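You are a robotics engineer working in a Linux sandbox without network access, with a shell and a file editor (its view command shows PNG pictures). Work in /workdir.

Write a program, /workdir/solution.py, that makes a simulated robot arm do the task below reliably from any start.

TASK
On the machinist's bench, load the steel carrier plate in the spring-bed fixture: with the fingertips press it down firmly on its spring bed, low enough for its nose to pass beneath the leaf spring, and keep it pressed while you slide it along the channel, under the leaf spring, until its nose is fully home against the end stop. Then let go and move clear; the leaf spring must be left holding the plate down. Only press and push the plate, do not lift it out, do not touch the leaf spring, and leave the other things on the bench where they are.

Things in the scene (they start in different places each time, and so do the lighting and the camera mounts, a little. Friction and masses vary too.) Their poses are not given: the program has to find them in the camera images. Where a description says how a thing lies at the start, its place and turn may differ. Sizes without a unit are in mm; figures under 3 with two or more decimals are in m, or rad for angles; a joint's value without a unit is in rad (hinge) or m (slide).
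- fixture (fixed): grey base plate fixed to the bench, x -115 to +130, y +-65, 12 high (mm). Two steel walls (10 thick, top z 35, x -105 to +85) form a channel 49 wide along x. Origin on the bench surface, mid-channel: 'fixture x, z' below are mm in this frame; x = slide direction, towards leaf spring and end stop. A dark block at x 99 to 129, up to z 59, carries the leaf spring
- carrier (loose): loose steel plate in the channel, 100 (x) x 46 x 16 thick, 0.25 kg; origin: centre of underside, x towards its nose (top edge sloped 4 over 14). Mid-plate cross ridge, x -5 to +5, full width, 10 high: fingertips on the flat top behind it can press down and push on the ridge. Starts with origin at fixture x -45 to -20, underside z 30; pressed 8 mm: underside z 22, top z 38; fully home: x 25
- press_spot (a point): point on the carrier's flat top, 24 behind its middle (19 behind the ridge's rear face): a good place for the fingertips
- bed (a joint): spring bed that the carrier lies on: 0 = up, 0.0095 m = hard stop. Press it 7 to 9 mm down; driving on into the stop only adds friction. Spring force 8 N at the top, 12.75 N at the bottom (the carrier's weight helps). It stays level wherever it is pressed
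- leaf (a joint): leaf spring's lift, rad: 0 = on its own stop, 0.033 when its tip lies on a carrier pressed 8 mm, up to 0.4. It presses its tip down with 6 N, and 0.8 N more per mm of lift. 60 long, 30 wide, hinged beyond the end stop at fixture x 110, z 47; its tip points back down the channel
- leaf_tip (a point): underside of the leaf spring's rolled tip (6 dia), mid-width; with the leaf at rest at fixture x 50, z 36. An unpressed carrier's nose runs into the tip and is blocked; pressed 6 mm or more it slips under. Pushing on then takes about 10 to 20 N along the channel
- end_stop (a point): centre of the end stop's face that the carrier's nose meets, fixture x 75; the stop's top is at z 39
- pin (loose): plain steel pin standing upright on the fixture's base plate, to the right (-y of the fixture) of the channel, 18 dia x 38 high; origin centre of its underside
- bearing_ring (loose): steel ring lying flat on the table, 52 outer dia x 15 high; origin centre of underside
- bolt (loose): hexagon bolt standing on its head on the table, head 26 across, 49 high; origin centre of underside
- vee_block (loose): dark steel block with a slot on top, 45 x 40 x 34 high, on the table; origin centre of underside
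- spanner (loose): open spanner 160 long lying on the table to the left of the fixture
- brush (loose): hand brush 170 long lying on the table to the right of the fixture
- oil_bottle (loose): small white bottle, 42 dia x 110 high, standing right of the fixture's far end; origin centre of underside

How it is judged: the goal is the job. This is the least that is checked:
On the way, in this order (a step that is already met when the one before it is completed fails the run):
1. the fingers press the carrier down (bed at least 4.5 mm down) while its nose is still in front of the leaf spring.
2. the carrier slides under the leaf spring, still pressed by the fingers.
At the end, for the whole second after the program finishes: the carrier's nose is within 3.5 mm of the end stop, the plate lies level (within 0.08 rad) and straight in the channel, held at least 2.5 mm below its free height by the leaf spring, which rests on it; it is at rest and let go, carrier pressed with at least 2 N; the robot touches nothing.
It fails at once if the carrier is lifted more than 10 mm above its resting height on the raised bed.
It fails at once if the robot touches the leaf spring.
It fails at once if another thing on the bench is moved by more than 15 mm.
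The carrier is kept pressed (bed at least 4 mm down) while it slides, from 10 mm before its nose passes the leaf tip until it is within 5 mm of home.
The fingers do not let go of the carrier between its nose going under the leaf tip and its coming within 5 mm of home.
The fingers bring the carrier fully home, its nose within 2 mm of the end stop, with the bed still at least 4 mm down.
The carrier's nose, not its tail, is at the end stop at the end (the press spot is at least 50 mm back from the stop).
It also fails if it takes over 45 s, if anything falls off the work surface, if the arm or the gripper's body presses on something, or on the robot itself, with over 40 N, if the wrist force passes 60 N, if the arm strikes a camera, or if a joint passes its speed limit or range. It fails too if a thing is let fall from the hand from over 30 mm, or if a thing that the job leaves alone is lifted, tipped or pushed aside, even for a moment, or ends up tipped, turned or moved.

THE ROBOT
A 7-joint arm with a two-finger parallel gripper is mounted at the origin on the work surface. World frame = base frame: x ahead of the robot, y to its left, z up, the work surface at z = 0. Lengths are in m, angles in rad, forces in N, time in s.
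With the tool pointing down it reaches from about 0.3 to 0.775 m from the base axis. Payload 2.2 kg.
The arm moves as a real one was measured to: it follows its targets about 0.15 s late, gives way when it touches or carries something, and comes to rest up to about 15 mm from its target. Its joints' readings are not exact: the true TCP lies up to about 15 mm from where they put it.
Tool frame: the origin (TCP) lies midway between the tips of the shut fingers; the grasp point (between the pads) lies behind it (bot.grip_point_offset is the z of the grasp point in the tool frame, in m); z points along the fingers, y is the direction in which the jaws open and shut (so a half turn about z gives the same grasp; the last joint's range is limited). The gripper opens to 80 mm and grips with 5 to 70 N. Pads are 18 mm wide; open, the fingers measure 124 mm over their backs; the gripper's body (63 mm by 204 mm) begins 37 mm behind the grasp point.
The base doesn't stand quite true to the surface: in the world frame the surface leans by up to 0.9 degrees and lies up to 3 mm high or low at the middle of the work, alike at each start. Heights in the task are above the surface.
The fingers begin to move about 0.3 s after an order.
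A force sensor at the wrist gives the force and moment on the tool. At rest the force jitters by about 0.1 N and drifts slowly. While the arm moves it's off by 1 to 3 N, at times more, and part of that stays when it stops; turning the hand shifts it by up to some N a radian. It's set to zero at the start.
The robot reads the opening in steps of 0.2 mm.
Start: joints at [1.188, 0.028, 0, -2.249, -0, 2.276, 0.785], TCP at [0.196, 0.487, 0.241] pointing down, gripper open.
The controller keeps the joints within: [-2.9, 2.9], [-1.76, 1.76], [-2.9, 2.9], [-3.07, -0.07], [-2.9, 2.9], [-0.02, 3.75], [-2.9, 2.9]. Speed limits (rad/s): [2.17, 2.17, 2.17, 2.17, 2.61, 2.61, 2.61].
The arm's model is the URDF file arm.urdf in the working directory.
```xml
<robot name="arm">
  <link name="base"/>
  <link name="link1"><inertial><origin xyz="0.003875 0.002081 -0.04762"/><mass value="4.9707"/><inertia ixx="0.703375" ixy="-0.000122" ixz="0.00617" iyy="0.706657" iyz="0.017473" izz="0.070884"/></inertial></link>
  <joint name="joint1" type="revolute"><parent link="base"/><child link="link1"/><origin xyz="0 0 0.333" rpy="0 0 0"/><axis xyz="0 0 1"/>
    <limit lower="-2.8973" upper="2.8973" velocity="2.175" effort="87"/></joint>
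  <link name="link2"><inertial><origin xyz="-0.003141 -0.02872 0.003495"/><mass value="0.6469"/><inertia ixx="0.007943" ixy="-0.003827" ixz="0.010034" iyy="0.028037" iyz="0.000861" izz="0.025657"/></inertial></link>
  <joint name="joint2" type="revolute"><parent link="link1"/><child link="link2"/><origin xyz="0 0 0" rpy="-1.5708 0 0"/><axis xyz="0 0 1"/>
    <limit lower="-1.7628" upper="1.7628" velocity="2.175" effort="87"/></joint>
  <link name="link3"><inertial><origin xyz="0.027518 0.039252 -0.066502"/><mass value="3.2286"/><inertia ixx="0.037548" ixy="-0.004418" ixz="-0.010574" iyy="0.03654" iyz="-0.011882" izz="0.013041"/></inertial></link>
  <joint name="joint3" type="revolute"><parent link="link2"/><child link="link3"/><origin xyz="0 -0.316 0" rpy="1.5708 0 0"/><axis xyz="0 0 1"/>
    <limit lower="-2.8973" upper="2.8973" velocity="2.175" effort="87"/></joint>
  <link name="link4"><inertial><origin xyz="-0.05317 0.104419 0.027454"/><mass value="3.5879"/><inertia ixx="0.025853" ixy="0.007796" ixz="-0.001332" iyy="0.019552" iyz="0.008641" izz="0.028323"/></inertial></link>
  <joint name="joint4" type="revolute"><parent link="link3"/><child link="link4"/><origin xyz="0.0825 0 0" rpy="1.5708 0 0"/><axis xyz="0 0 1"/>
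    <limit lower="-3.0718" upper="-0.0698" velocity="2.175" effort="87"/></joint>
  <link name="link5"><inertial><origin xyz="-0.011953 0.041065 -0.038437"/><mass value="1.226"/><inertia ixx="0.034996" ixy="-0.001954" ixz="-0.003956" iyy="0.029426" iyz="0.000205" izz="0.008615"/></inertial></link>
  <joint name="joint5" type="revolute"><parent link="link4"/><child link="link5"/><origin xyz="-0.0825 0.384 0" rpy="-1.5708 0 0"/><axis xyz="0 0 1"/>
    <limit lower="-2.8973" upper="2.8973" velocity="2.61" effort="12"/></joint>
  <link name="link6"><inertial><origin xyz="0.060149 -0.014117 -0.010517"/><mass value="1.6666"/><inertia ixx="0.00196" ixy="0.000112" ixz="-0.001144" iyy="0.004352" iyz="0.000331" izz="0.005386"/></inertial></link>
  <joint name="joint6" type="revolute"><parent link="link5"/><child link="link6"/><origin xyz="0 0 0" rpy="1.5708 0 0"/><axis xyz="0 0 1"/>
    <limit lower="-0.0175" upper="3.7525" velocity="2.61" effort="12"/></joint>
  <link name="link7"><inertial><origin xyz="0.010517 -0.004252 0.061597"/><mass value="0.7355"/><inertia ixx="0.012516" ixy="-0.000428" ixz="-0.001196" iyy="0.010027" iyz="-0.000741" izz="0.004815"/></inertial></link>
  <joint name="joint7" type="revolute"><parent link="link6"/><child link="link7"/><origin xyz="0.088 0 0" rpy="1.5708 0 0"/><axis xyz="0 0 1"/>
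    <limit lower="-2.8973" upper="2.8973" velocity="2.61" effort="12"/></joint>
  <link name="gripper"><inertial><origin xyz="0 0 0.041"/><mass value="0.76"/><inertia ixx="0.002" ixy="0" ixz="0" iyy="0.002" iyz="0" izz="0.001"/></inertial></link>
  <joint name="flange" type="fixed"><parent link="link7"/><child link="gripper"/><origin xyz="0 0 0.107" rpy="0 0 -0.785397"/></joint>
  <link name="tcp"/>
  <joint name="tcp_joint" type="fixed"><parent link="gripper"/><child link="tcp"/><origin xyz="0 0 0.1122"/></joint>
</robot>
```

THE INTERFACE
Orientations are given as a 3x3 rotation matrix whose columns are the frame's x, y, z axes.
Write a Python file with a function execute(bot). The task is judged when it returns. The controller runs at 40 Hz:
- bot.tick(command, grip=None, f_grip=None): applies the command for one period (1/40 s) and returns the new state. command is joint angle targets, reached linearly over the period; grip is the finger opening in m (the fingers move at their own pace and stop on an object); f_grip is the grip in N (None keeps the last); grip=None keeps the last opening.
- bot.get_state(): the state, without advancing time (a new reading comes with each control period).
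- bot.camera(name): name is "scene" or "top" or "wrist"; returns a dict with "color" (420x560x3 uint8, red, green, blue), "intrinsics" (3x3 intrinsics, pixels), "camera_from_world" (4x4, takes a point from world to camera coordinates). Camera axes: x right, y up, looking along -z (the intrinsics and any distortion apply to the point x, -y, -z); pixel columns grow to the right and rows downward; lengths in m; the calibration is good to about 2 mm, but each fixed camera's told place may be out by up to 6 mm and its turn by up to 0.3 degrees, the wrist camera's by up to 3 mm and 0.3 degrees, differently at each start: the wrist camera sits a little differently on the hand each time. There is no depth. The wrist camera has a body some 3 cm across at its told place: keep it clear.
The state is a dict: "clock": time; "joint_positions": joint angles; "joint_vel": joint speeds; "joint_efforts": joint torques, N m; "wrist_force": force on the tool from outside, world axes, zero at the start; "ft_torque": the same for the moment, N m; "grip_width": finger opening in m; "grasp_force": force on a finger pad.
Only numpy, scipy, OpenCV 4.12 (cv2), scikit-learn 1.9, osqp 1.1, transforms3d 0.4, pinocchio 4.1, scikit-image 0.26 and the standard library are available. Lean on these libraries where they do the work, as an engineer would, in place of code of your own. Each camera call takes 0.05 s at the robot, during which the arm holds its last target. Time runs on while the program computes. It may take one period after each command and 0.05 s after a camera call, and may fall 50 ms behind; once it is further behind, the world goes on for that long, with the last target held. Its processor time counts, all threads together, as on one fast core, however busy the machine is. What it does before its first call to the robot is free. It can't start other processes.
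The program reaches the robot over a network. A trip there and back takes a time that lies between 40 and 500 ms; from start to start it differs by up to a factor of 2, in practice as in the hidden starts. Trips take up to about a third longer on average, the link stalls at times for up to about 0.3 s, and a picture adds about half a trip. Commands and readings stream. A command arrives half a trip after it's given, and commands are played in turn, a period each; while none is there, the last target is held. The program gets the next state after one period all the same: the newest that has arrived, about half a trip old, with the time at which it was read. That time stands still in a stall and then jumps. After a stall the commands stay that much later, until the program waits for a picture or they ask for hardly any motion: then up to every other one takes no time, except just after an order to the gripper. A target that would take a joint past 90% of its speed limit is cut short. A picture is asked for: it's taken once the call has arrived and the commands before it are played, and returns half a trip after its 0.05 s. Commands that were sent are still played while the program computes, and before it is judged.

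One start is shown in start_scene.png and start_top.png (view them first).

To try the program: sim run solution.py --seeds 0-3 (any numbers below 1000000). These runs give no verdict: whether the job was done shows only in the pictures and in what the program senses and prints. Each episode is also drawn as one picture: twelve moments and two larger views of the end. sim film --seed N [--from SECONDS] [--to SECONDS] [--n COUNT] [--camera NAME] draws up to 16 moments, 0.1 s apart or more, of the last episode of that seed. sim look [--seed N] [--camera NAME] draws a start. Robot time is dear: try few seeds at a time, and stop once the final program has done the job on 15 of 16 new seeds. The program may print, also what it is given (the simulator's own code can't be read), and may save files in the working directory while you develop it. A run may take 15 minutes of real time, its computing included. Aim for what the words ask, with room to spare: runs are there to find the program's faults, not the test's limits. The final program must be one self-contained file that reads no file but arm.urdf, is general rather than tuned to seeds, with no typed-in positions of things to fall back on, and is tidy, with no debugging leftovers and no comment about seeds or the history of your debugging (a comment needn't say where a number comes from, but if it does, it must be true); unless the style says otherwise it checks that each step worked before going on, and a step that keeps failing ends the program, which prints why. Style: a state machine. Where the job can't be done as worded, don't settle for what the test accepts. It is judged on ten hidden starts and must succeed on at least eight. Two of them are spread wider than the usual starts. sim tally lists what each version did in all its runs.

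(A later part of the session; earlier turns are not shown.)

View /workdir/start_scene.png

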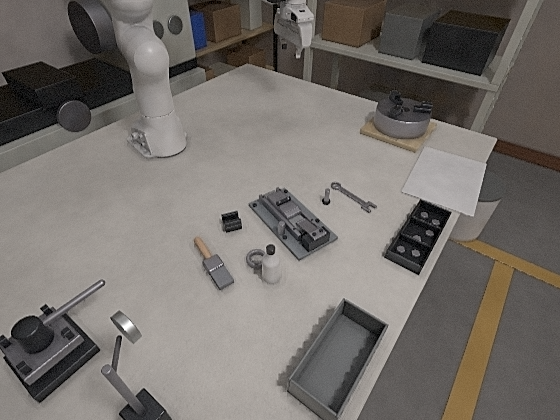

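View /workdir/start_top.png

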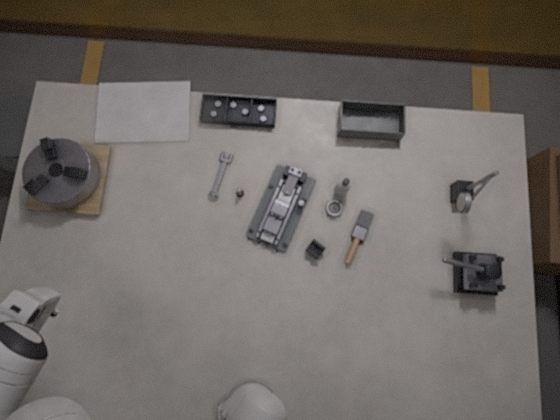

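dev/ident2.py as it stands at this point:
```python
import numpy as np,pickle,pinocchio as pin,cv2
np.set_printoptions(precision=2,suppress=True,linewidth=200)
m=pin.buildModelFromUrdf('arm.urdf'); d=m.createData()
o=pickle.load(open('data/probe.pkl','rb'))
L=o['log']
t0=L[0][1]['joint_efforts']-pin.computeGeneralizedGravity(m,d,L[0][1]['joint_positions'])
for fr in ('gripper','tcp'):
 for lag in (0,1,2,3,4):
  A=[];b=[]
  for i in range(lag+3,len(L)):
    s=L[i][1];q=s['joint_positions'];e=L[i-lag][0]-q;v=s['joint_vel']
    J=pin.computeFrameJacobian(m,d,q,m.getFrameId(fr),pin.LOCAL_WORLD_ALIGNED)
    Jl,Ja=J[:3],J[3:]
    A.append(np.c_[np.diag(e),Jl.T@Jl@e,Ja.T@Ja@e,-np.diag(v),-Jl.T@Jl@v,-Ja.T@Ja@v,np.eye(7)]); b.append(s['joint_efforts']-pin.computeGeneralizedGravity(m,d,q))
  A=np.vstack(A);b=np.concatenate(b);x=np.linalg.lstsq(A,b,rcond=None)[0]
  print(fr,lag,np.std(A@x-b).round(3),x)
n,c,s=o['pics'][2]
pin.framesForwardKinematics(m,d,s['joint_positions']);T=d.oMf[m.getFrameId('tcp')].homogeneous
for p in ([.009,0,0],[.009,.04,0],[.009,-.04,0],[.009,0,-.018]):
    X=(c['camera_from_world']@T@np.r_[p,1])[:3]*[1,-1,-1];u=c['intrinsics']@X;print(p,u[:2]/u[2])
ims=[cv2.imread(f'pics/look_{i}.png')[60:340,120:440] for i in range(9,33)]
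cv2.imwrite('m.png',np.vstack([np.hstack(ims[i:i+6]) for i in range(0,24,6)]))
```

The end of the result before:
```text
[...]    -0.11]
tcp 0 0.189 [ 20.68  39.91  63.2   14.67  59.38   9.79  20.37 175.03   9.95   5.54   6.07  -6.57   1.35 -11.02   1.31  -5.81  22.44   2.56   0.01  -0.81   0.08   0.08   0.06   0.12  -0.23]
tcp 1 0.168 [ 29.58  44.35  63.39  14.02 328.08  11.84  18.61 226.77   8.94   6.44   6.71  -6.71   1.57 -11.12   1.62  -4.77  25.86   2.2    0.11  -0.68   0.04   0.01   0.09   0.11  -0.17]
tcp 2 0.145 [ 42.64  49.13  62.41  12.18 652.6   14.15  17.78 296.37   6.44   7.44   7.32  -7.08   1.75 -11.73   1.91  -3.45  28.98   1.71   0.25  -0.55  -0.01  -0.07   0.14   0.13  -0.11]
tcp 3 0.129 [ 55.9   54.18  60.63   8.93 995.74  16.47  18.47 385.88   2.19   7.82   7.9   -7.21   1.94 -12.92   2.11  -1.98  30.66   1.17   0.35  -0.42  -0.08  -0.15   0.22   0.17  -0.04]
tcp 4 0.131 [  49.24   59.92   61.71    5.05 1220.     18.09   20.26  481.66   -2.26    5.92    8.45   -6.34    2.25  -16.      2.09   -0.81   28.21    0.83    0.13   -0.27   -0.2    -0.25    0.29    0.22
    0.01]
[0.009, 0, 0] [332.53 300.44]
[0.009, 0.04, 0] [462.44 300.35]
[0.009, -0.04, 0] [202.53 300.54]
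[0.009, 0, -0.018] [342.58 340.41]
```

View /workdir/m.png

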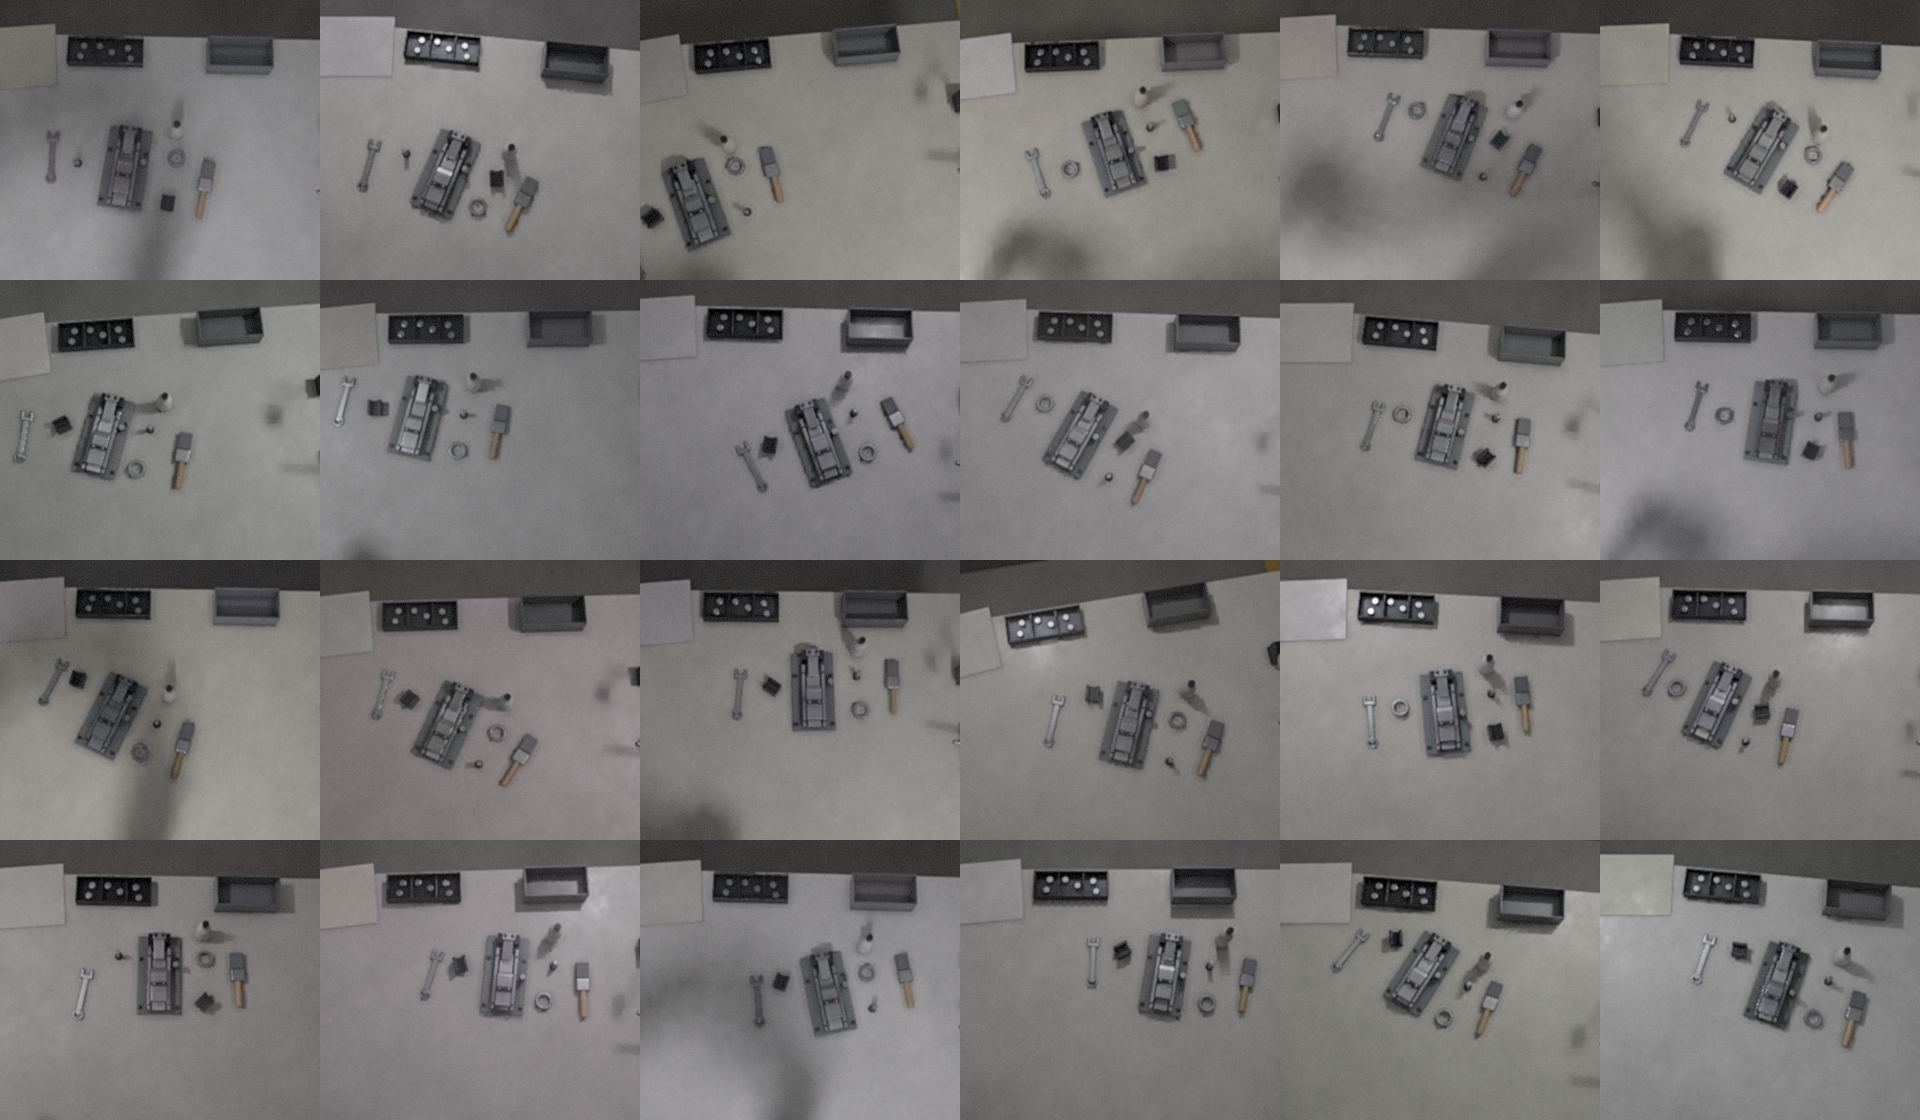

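```bash
cd /workdir; sed -i "s/for lag in (0,1,2,3,4)/for lag in (4,5,6,7)/; s/for fr in ('gripper','tcp')/for fr in ('gripper',)/" dev/ident2.py; python dev/ident2.py | head -9
```

```text
gripper 4 0.061 [  29.71   33.7    54.86   24.89 -115.45   24.82   12.05  613.96   13.7     4.43    6.61    4.6     4.92   -1.29    2.09   -0.03   36.98    2.13    0.1    -0.17    0.18   -0.14   -0.02   -0.07
   -0.11]
gripper 5 0.037 [ 23.37  31.81  57.52  23.75 -48.98  24.46  10.19 771.2   14.89   3.38   7.12   6.89   5.36  -1.05   1.52   0.26  29.66   1.85  -0.03   0.05   0.12  -0.28  -0.03  -0.07  -0.1 ]
gripper 6 0.067 [  6.46  32.18  66.18  23.5   11.44  23.8    9.26 876.5   15.01   2.35   7.64   9.97   5.62  -1.1    0.88   0.65  12.98   1.49  -0.33   0.22  -0.06  -0.35  -0.02  -0.06  -0.08]
gripper 7 0.109 [ -8.68  34.74  76.73  24.79 105.53  24.76  10.12 902.    12.95   2.22   7.7   14.27   5.51  -1.49   0.29   1.11  -9.15   1.13  -0.63   0.26  -0.3   -0.33   0.01  -0.04  -0.06]
[0.009, 0, 0] [332.53 300.44]
[0.009, 0.04, 0] [462.44 300.35]
[0.009, -0.04, 0] [202.53 300.54]
[0.009, 0, -0.018] [342.58 340.41]
```

```bash
cd /workdir; cat > dev/base.py <<'E'
import numpy as np, pinocchio as pin, cv2
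from collections import deque
DT=0.025
def gray(p): return cv2.cvtColor(p['color'],cv2.COLOR_RGB2GRAY).astype(np.float32)
def proj_matrix(p,cfw=None):
    return p['intrinsics']@np.diag([1.,-1,-1])@(p['camera_from_world'] if cfw is None else cfw)[:3]
def planar(x,y,z,yaw):
    T=np.eye(4);T[:3,:3]=pin.rpy.rpyToMatrix(0,0,yaw);T[:3,3]=x,y,z;return T
def rectify(img,P,z,x0,x1,y0,y1,res):
    M=np.array([[res,0,x0],[0,res,y0],[0,0,z],[0,0,1.]])
    return cv2.warpPerspective(img,P@M,(round((x1-x0)/res)+1,round((y1-y0)/res)+1),flags=cv2.INTER_LINEAR|cv2.WARP_INVERSE_MAP,borderMode=cv2.BORDER_REPLICATE)
def coarse(p):
    L=np.log(gray(p)+5); res=.004; H=.56; best=(-9,)
    n=round(2*H/res)+1; g=-H+res*np.arange(n); X,Y=np.meshgrid(g,g)
    for yaw in np.radians(np.arange(-90,90,2)):
        T=planar(.5,0,0,yaw); im=rectify(L,proj_matrix(p)@T,.012,-H,H,-H,H,res)
        a=cv2.blur(im,(57,5)); b=cv2.blur(im,(3,31))
        sh=lambda m,dx,dy:np.roll(m,(-dy,-dx),(0,1))
        S=np.array([sh(a,0,19)-sh(a,0,13),sh(a,0,-19)-sh(a,0,-13),sh(b,33,0)-sh(b,29,0),sh(b,-33,0)-sh(b,-29,0)])
        s=S.min(0)+S.mean(0)
        wx=T[0,0]*X+T[0,1]*Y+.5; wy=T[1,0]*X+T[1,1]*Y; r=np.hypot(wx,wy)
        s[(r<.3)|(r>.75)|(wx<.2)|(np.maximum(abs(X),abs(Y))>H-.14)]=-9
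        i=np.unravel_index(s.argmax(),s.shape)
        if s[i]>best[0]: best=(s[i],planar(wx[i],wy[i],0,yaw)@planar(-.0075,0,0,0),S[:,i[0],i[1]])
    return best
m=pin.buildModelFromUrdf('arm.urdf'); d=m.createData(); F=m.getFrameId('tcp')
def fk(q):
    pin.framesForwardKinematics(m,d,np.asarray(q)); return d.oMf[F].homogeneous.copy()
def ik(G,q):
    q=q.copy()
    for i in range(50):
        T=fk(q); e=np.r_[G[:3,3]-T[:3,3],pin.log3(G[:3,:3]@T[:3,:3].T)]
        J=pin.computeFrameJacobian(m,d,q,F,pin.LOCAL_WORLD_ALIGNED)
        P=np.linalg.pinv(J); n=np.zeros(7); n[2]=-q[2]
        q+=0.5*P@e+0.3*(np.eye(7)-P@J)@n
    return q
E
cat > dev/collect.py <<'E'
import sys,pickle,time; sys.path.insert(0,'/workdir/dev')
from base import *
def execute(bot):
    out={'pics':[], 'log':[]}
    def snap(n):
        c=bot.camera(n); s=bot.get_state(); out['pics'].append((n,c,s)); return c
    s=bot.get_state(); q=np.array(s['joint_positions'])
    top=snap('top'); snap('wrist'); sc,T,S=coarse(top); print(sc,S,T[:2,3],np.degrees(np.arctan2(T[1,0],T[0,0])),bot.get_state()['clock']); out['T']=T
    bias=np.zeros(7)
    for p,D in (([.015,0,.21],2.),([.015,0,.10],1.),([-.05,0,.10],.7)):
        G=T@planar(*p,0)@np.diag([1.,-1,-1,1]); q1=ik(G,q); N=int(D*40)
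        for i in range(N+30):
            u=min(1,(i+1)/N); u=u**3*(10-15*u+6*u*u)
            c=q+(q1-q)*u
            if i>N+4: bias+=DT*3*(q1-s['joint_positions'])
            s=bot.tick(c+bias,grip=0.0,f_grip=40); out['log'].append((c+bias,s))
        q=q1; snap('wrist')
        print(((fk(s['joint_positions'])-G)[:3,3]*1e3).round(1))
    import glob; pickle.dump(out,open('data/c_%d.pkl'%len(glob.glob('data/c_*')),'wb'))
E
cat > dev/tc.py <<'E'
from base import *
import pickle,time
p=pickle.load(open('data/probe.pkl','rb'))['pics'][0][1]; ims=[]
for i in list(range(1,7))+list(range(9,33)):
    p['color']=cv2.imread(f'pics/look_{i}.png')[...,::-1].copy(); t=time.process_time(); s,T,S=coarse(p); print(i,round(s,2),S.round(2),T[:2,3].round(3),round(np.degrees(np.arctan2(T[1,0],T[0,0]))),round(time.process_time()-t,2))
    ims.append(rectify(p['color'],proj_matrix(p)@T,.012,-.16,.16,-.1,.1,.001)[...,::-1])
cv2.imwrite('m.png',np.vstack([np.hstack(ims[i:i+5]) for i in range(0,30,5)]))
E
python dev/tc.py
```

View /workdir/m.png

```text
1 0.53 [0.31 0.34 0.25 0.24] [ 0.526 -0.052] -30 0.21
2 1.0 [0.49 0.52 0.49 0.55] [0.486 0.203] 26 0.21
3 0.94 [0.41 0.57 0.73 0.41] [0.508 0.023] -18 0.21
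4 0.81 [0.37 0.49 0.39 0.54] [ 0.574 -0.033] 2 0.19
5 0.69 [0.42 0.35 0.36 0.33] [ 0.571 -0.054] -32 0.22
6 1.06 [0.54 0.6  0.61 0.5 ] [0.513 0.039] -6 0.22
9 0.76 [0.44 0.43 0.42 0.35] [0.504 0.044] -10 0.22
10 0.86 [0.41 0.46 0.43 0.52] [0.486 0.046] -24 0.21
11 0.97 [0.64 0.52 0.5  0.44] [0.407 0.243] 22 0.21
12 0.91 [0.41 0.55 0.61 0.42] [ 0.549 -0.04 ] 16 0.22
13 0.71 [0.39 0.4  0.34 0.34] [ 0.597 -0.104] -22 0.21
14 0.75 [0.55 0.39 0.33 0.43] [ 0.559 -0.064] -34 0.17
15 0.74 [0.51 0.29 0.46 0.51] [0.54  0.109] -16 0.22
16 0.65 [0.34 0.33 0.44 0.29] [0.598 0.128] -14 0.2
17 0.97 [0.51 0.48 0.43 0.73] [ 0.516 -0.113] 18 0.2
18 0.84 [0.42 0.4  0.41 0.5 ] [0.545 0.062] -30 0.2
19 0.81 [0.51 0.38 0.4  0.41] [ 0.567 -0.073] -16 0.19
20 0.69 [0.35 0.43 0.36 0.32] [ 0.58  -0.092] -8 0.19
21 0.93 [0.49 0.48 0.6  0.43] [0.543 0.086] -26 0.19
22 0.77 [0.49 0.33 0.45 0.47] [0.514 0.037] -26 0.17
23 0.73 [0.46 0.51 0.31 0.39] [ 0.616 -0.1  ] 2 0.22
24 0.78 [0.37 0.42 0.37 0.45] [ 0.513 -0.082] -14 0.22
25 0.69 [0.37 0.46 0.31 0.35] [ 0.548 -0.071] 6 0.19
26 0.85 [0.43 0.47 0.4  0.49] [0.576 0.071] -24 0.18
27 0.91 [0.44 0.49 0.47 0.47] [ 0.603 -0.056] -2 0.18
28 0.52 [0.28 0.3  0.23 0.38] [ 0.599 -0.131] -6 0.16
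29 0.78 [0.39 0.48 0.42 0.36] [ 0.546 -0.142] 10 0.17
30 0.74 [0.39 0.49 0.34 0.37] [ 0.585 -0.19 ] -10 0.16
31 0.85 [0.43 0.46 0.44 0.42] [ 0.61  -0.002] -34 0.16
32 1.08 [0.52 0.64 0.51 0.6 ] [ 0.574 -0.107] -22 0.22
```

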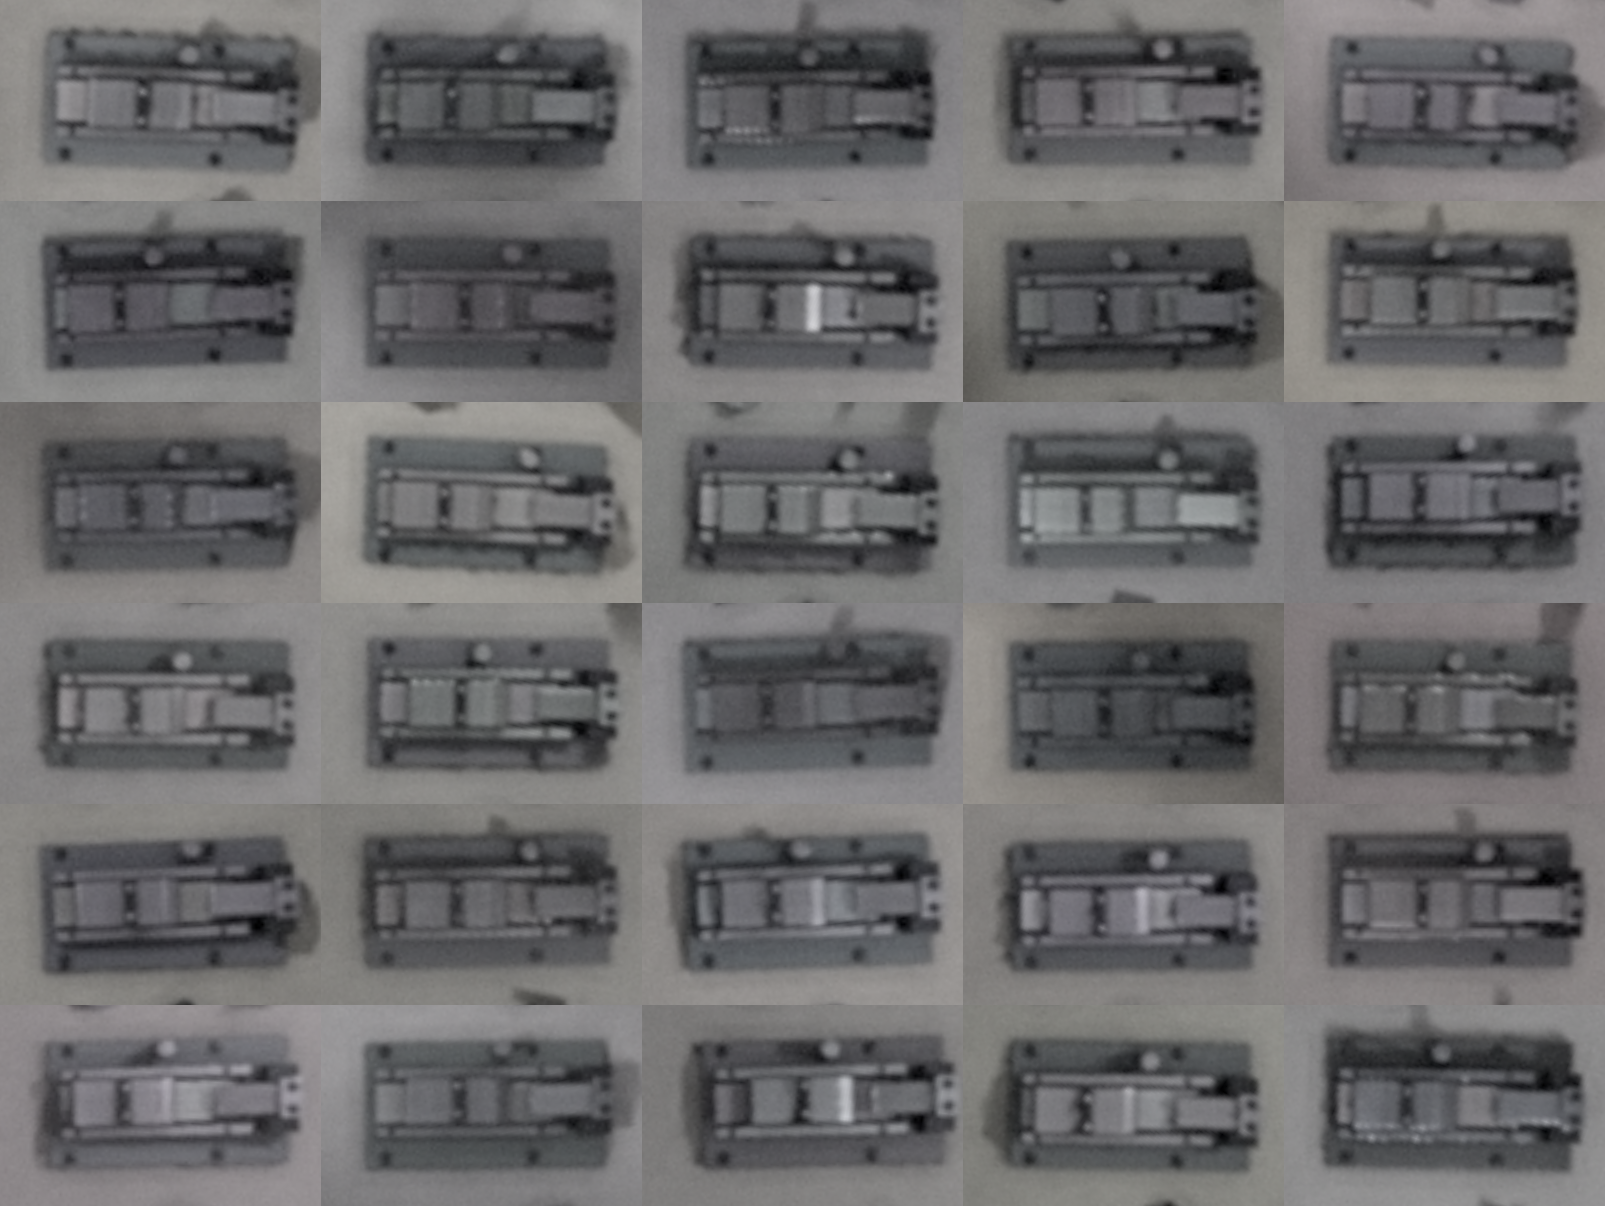

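```bash
cd /workdir; sim run dev/collect.py --seeds 1-2; sim run dev/collect.py --seeds 7; sim run dev/collect.py --seeds 18; ls data; python -c "
import cv2,numpy as np,pickle,glob
rows=[]
for f in sorted(glob.glob('data/c_*')):
    o=pickle.load(open(f,'rb')); rows.append(np.hstack([c['color'][...,::-1] for n,c,s in o['pics'][2:]]))
cv2.imwrite('m.png',np.vstack(rows))"
```

View /workdir/m.png

```text
seed 1: ran (8.13 s, 0.23 s of it while the program computed)
  peaks (forces smoothed over 0.04 s; joint_speed as a share of its limit): {'wrist_N': 1.19, 'joint_speed': 0.33}
  printed:
    0.92630184 [0.48289824 0.49202538 0.473845   0.45128775] [0.48731224 0.22641394] 24.000000000000004 0.4583
    [0.1 0.1 0.4]
    [ 3.3  1.9 -1.1]
    [-1.8 -1.4  2.6]
seed 2: ran (8.04 s, 0.22 s of it while the program computed)
  peaks (forces smoothed over 0.04 s; joint_speed as a share of its limit): {'wrist_N': 1.6, 'joint_speed': 0.49}
  printed:
    0.8881986 [0.41210747 0.5164461  0.65960026 0.39292812] [0.51509929 0.03268427] -24.000000000000004 0.425
    [ 1.1  0.  -1.3]
    [ 1.3  0.3 -0.7]
    [ 0.3 -1.3 -1. ]
seed 1 drawn, picture: /workdir/pics/film_3_1.png
seed 2 drawn, picture: /workdir/pics/film_3_2.png
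2 run
seed 7: ran (8.02 s, 0.19 s of it while the program computed)
  peaks (forces smoothed over 0.04 s; joint_speed as a share of its limit): {'wrist_N': 1.52, 'joint_speed': 0.46}
  printed:
    0.8350979 [0.40971422 0.4305668  0.42147875 0.439775  ] [0.47037207 0.06097898] -13.999999999999998 0.4
    [-0.3 -0.1  0.6]
    [-0.8  0.1  3.8]
    [ 0.4 -0.6 -1.3]
seed 7 drawn, picture: /workdir/pics/film_4_7.png
1 run
seed 18: ran (8.19 s, 0.23 s of it while the program computed)
  peaks (forces smoothed over 0.04 s; joint_speed as a share of its limit): {'wrist_N': 1.41, 'joint_speed': 0.43}
  printed:
    0.94040763 [0.4895854  0.4655714  0.62299347 0.43669605] [0.51149669 0.11310206] -24.000000000000004 0.4417
    [-1.1 -1.4  0.2]
    [ 3.4  0.9 -1.4]
    [-1.3 -1.8  2.5]
seed 18 drawn, picture: /workdir/pics/film_5_18.png
1 run
c_0.pkl
c_1.pkl
c_2.pkl
c_3.pkl
probe.pkl
```

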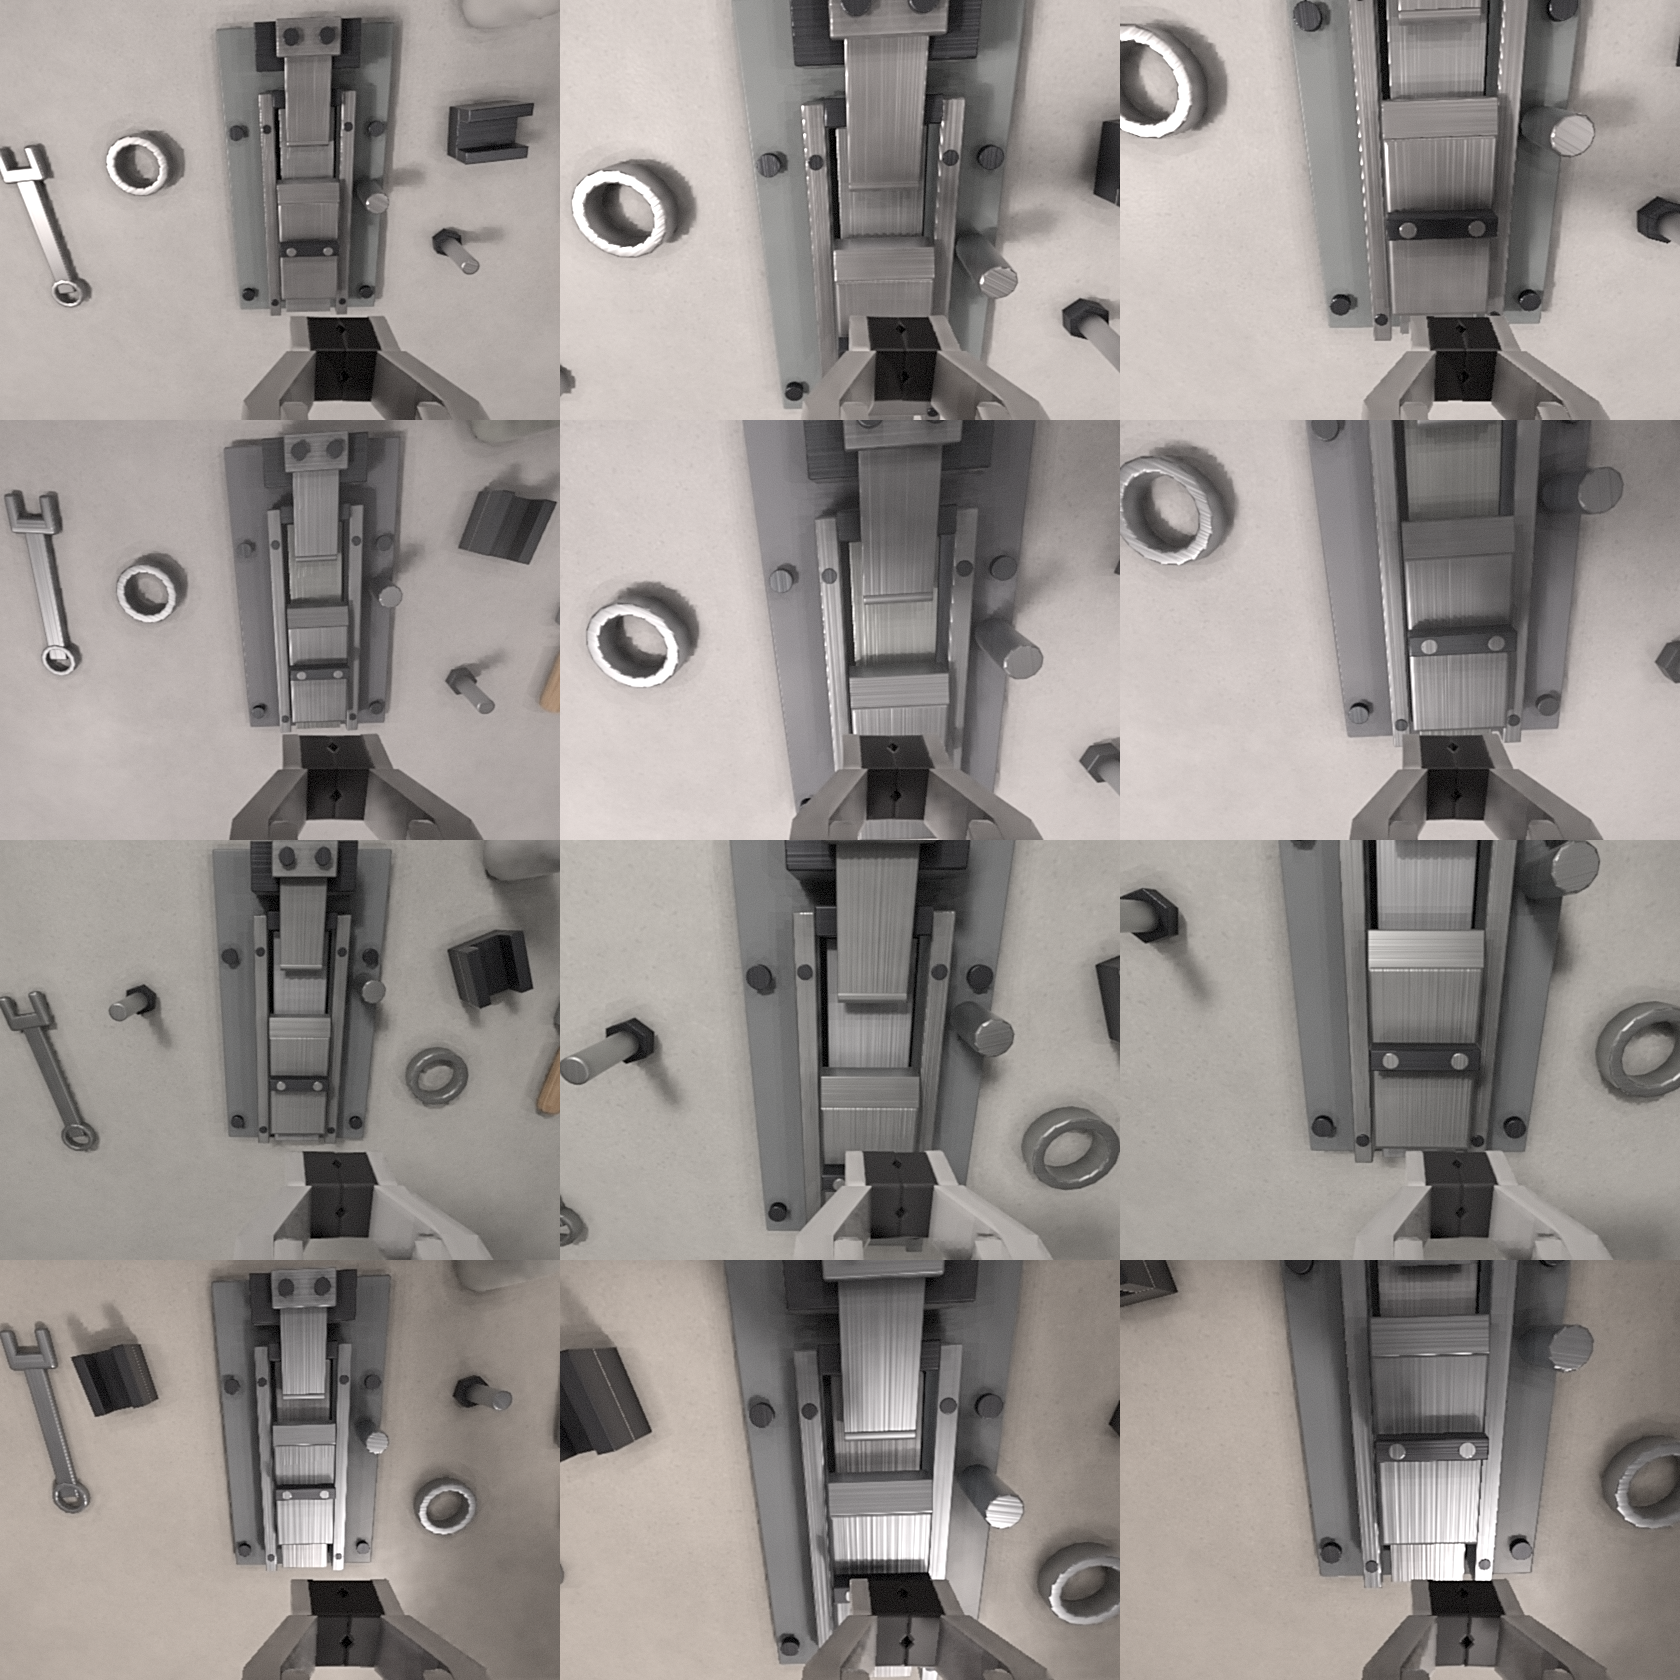

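```bash
cd /workdir; cat > dev/meas.py <<'E'
from base import *
import pickle
from scipy.optimize import least_squares
o=pickle.load(open('data/c_2.pkl','rb'))
f=lambda a,k:cv2.resize(cv2.convertScaleAbs(a,alpha=1.5),None,fx=k,fy=k,interpolation=cv2.INTER_CUBIC)
a=f(o['pics'][2][1]['color'][0:320,200:400,::-1],5)
o=pickle.load(open('data/c_3.pkl','rb'))
b=f(o['pics'][2][1]['color'][0:320,200:400,::-1],5)
cv2.imwrite('m.png',np.hstack([a,b]))
for k in range(4):
  o=pickle.load(open(f'data/c_{k}.pkl','rb'))
  n,c,s=o['pics'][2]; T=fk(s['joint_positions']); C=np.linalg.inv(c['camera_from_world']@T); P=proj_matrix(c)@T; u=P@[.009,0,0,1]
  print(C[:3,3].round(4),c['intrinsics'][[0,0,1],[0,2,2]].round(1),u[:2]/u[2])
E
python dev/meas.py
```

View /workdir/m.png

```text
[ 0.0715 -0.0168 -0.093 ] [353.  278.7 209.5] [332.57125302 299.9962565 ]
[ 0.0713 -0.0169 -0.0932] [353.  278.7 209.5] [332.78981519 299.11155125]
[ 0.0722 -0.0171 -0.0925] [353.  278.7 209.5] [333.47232497 302.50664573]
[ 0.0712 -0.0163 -0.0929] [353.  278.7 209.5] [330.43071119 299.33493852]
```

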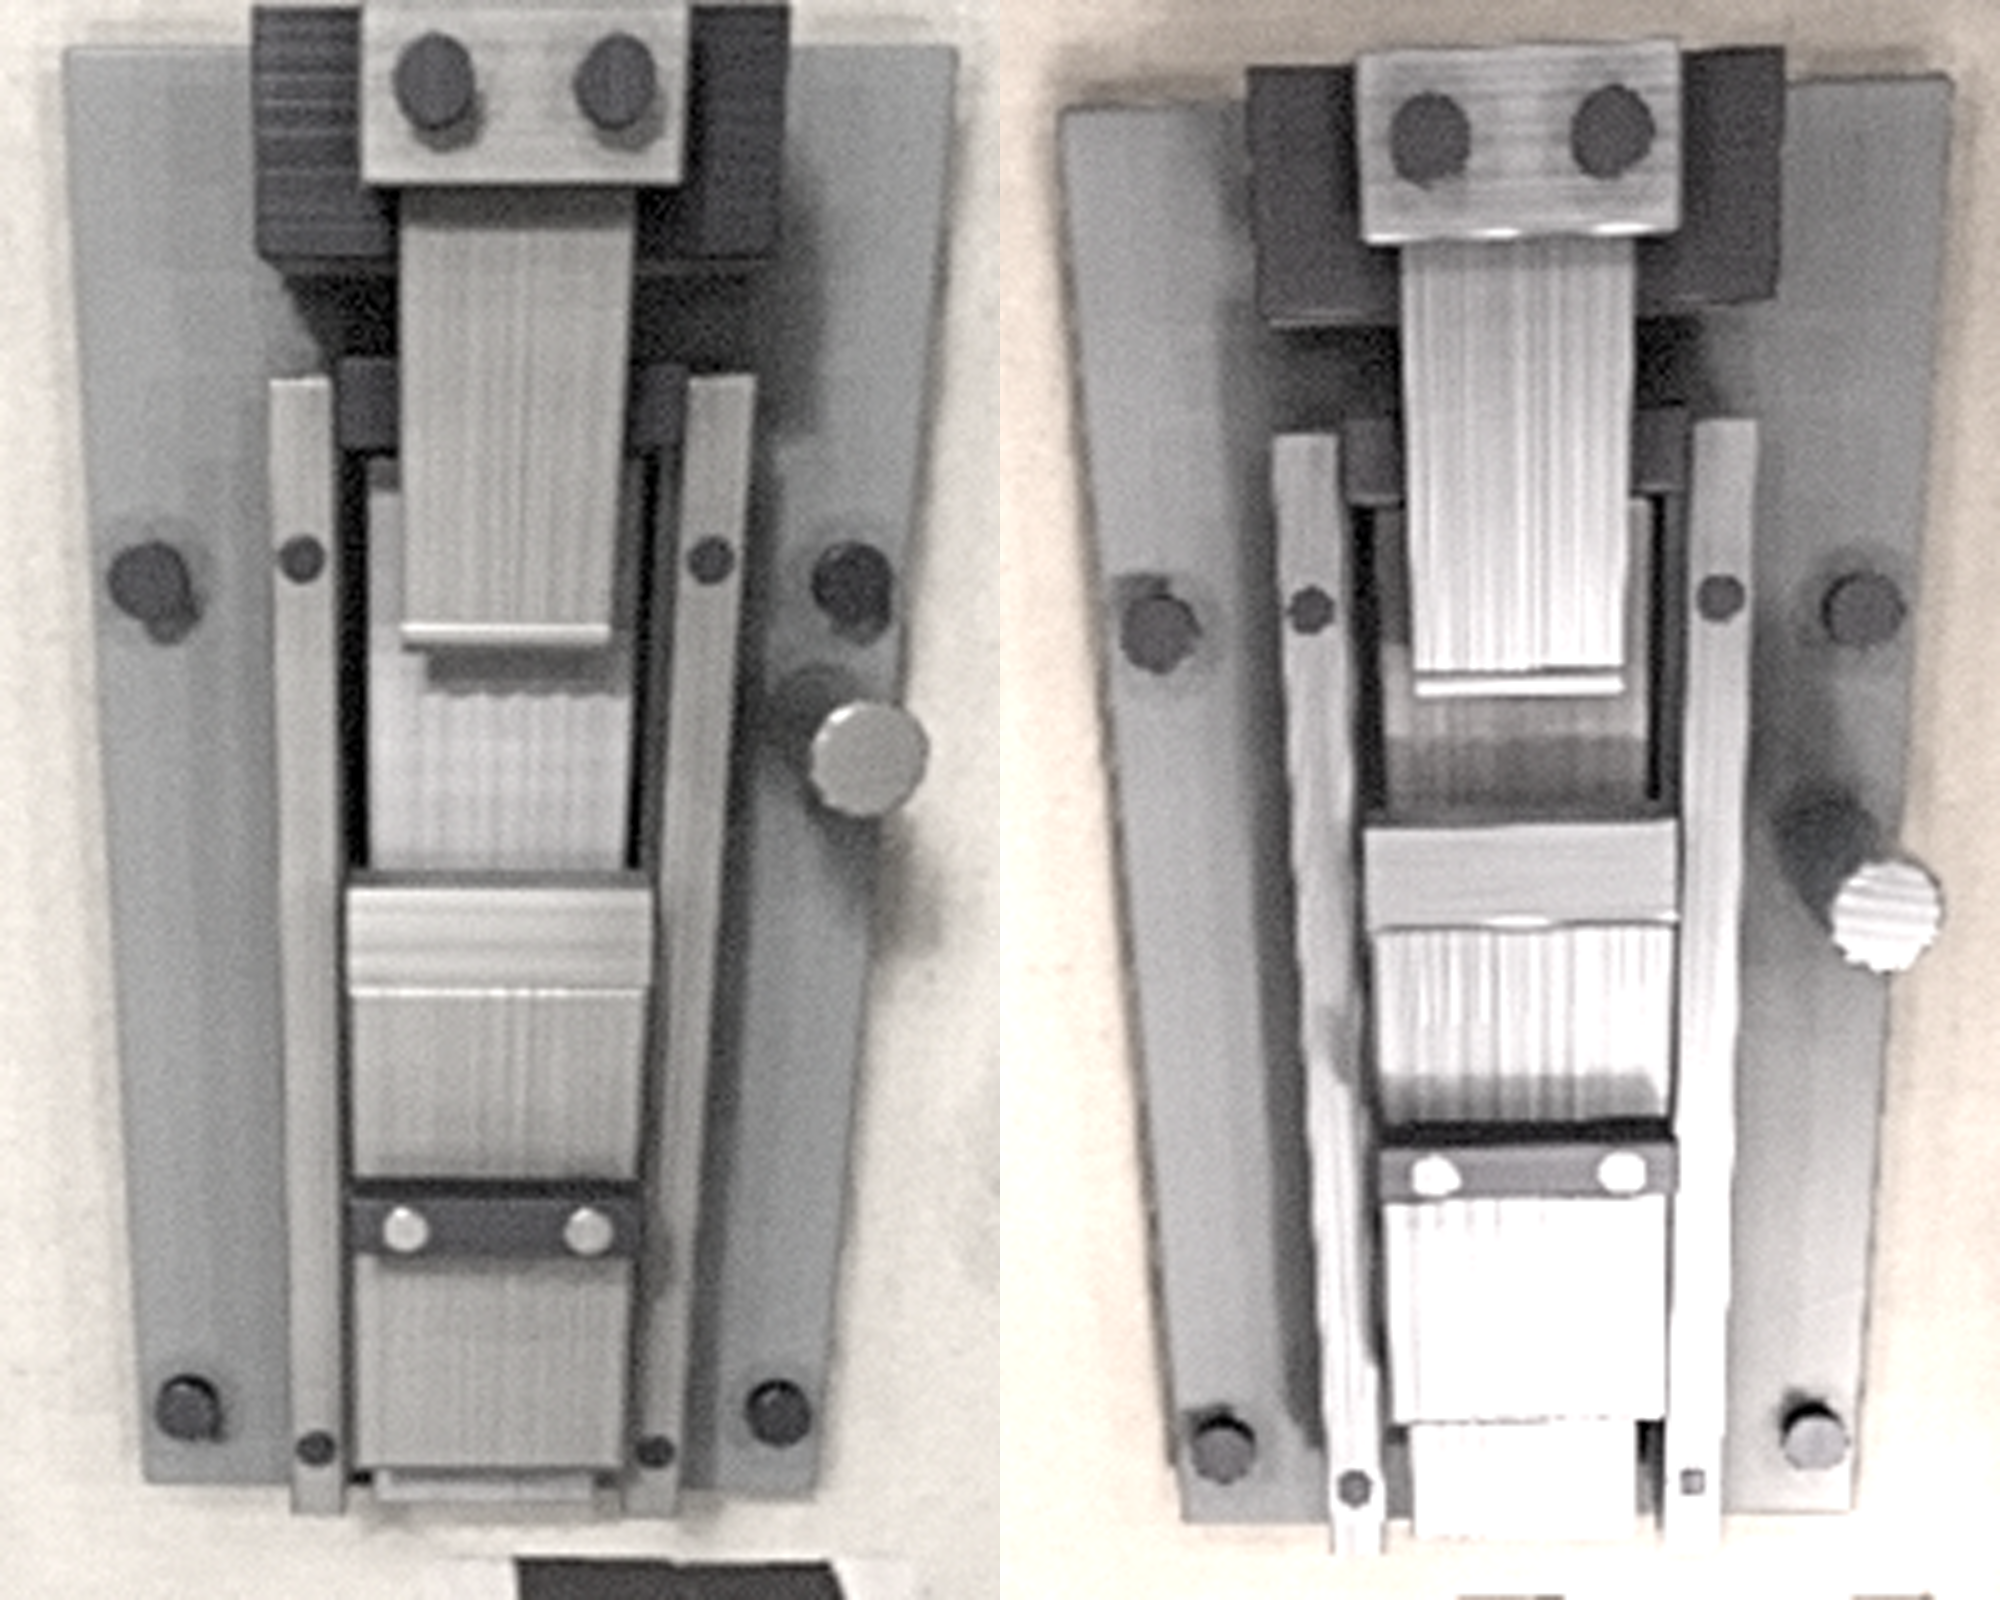

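```bash
cd /workdir; cat > dev/meas2.py <<'E'
from base import *
import pickle
np.set_printoptions(precision=2,suppress=True,linewidth=200)
o=pickle.load(open('data/c_2.pkl','rb')); c=o['pics'][2][1]; K=c['intrinsics']
px=lambda a:(np.array(a,float)+.5)/5-.5+[200,0]
uv=px([(270,378),(331,378),(691,376),(753,375),(292,1514),(343,1514),(625,1516),(677,1516),(66,47),(958,46),(145,1483),(812,1490)])
X=np.array([(85,34.5,35),(85,24.5,35),(85,-24.5,35),(85,-34.5,35),(-105,34.5,35),(-105,24.5,35),(-105,-24.5,35),(-105,-34.5,35),(130,65,12),(130,-65,12),(-115,65,12),(-115,-65,12)],float)
ok,r,t=cv2.solvePnP(X,uv,K,None,flags=cv2.SOLVEPNP_SQPNP); r,t=cv2.solvePnPRefineLM(X,uv,K,None,r,t)
print((cv2.projectPoints(X,r,t,K,None)[0][:,0]-uv).T)
R=cv2.Rodrigues(r)[0]; C=-R.T@t[:,0]
for n,p,zs in (('wall',[(301,559),(710,559),(316,1448),(655,1450)],[35,36]),('bolt',[(148,580),(852,581),(186,1408),(779,1413)],[16,18,20]),('clamp',[(434,80),(616,80)],[55,59]),('ridge',[(405,1229),(589,1230),(357,1255),(637,1257),(355,1198)],[56,57]),('tail',[(360,1466),(622,1468)],[46]),('nose',[(348,888),(652,890)],[42])):
  for z in zs:
    D=(R.T@np.linalg.inv(K)@np.c_[px(p),np.ones(len(p))].T).T; print(n,z,(C+D*((z-C[2])/D[:,2:]))[:,:2].ravel())
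M=np.eye(4);M[:3,:3]=R;M[:3,3]=t[:,0]/1e3
W=np.linalg.inv(c['camera_from_world'])@np.diag([1,-1,-1,1])@M
print(W[:3,3]*1e3,np.degrees(pin.rpy.matrixToRpy(W[:3,:3])),o['T'][:3,3]*1e3)
E
python dev/meas2.py
```

```text
[[-0.52  1.38 -1.4   0.36 -0.14  0.83 -0.73  0.09 -0.52  0.38 -0.51  0.89]
 [-0.36 -0.33  0.25  0.49 -0.31 -0.21 -0.13 -0.04 -0.08  0.27  0.33  0.08]]
wall 35 [ 59.95  30.13  60.16 -29.76 -91.55  29.9  -91.38 -29.78]
wall 36 [ 60.03  30.07  60.24 -29.6  -90.91  29.84 -90.74 -29.62]
bolt 16 [ 55.12  55.54  55.36 -55.32 -95.38  55.32 -95.42 -55.52]
bolt 18 [ 55.3   55.25  55.54 -54.84 -94.15  55.03 -94.19 -55.04]
bolt 20 [ 55.49  54.96  55.73 -54.36 -92.91  54.74 -92.95 -54.56]
clamp 55 [119.23  11.41 119.25 -11.21]
clamp 59 [118.63  11.44 118.65 -10.81]
ridge 56 [-38.47  14.32 -38.42 -14.11 -43.01  21.77 -43.   -21.75 -33.26  22.02]
ridge 57 [-37.98  14.31 -37.93 -14.   -42.5   21.73 -42.49 -21.61 -32.79  21.99]
tail 46 [-87.91  21.8  -87.87 -22.61]
nose 42 [ 12.11  23.3   12.05 -22.94]
[478.3  58.7   0.5] [ -0.65  -0.78 -14.31] [470.37  60.98   0.  ]
```

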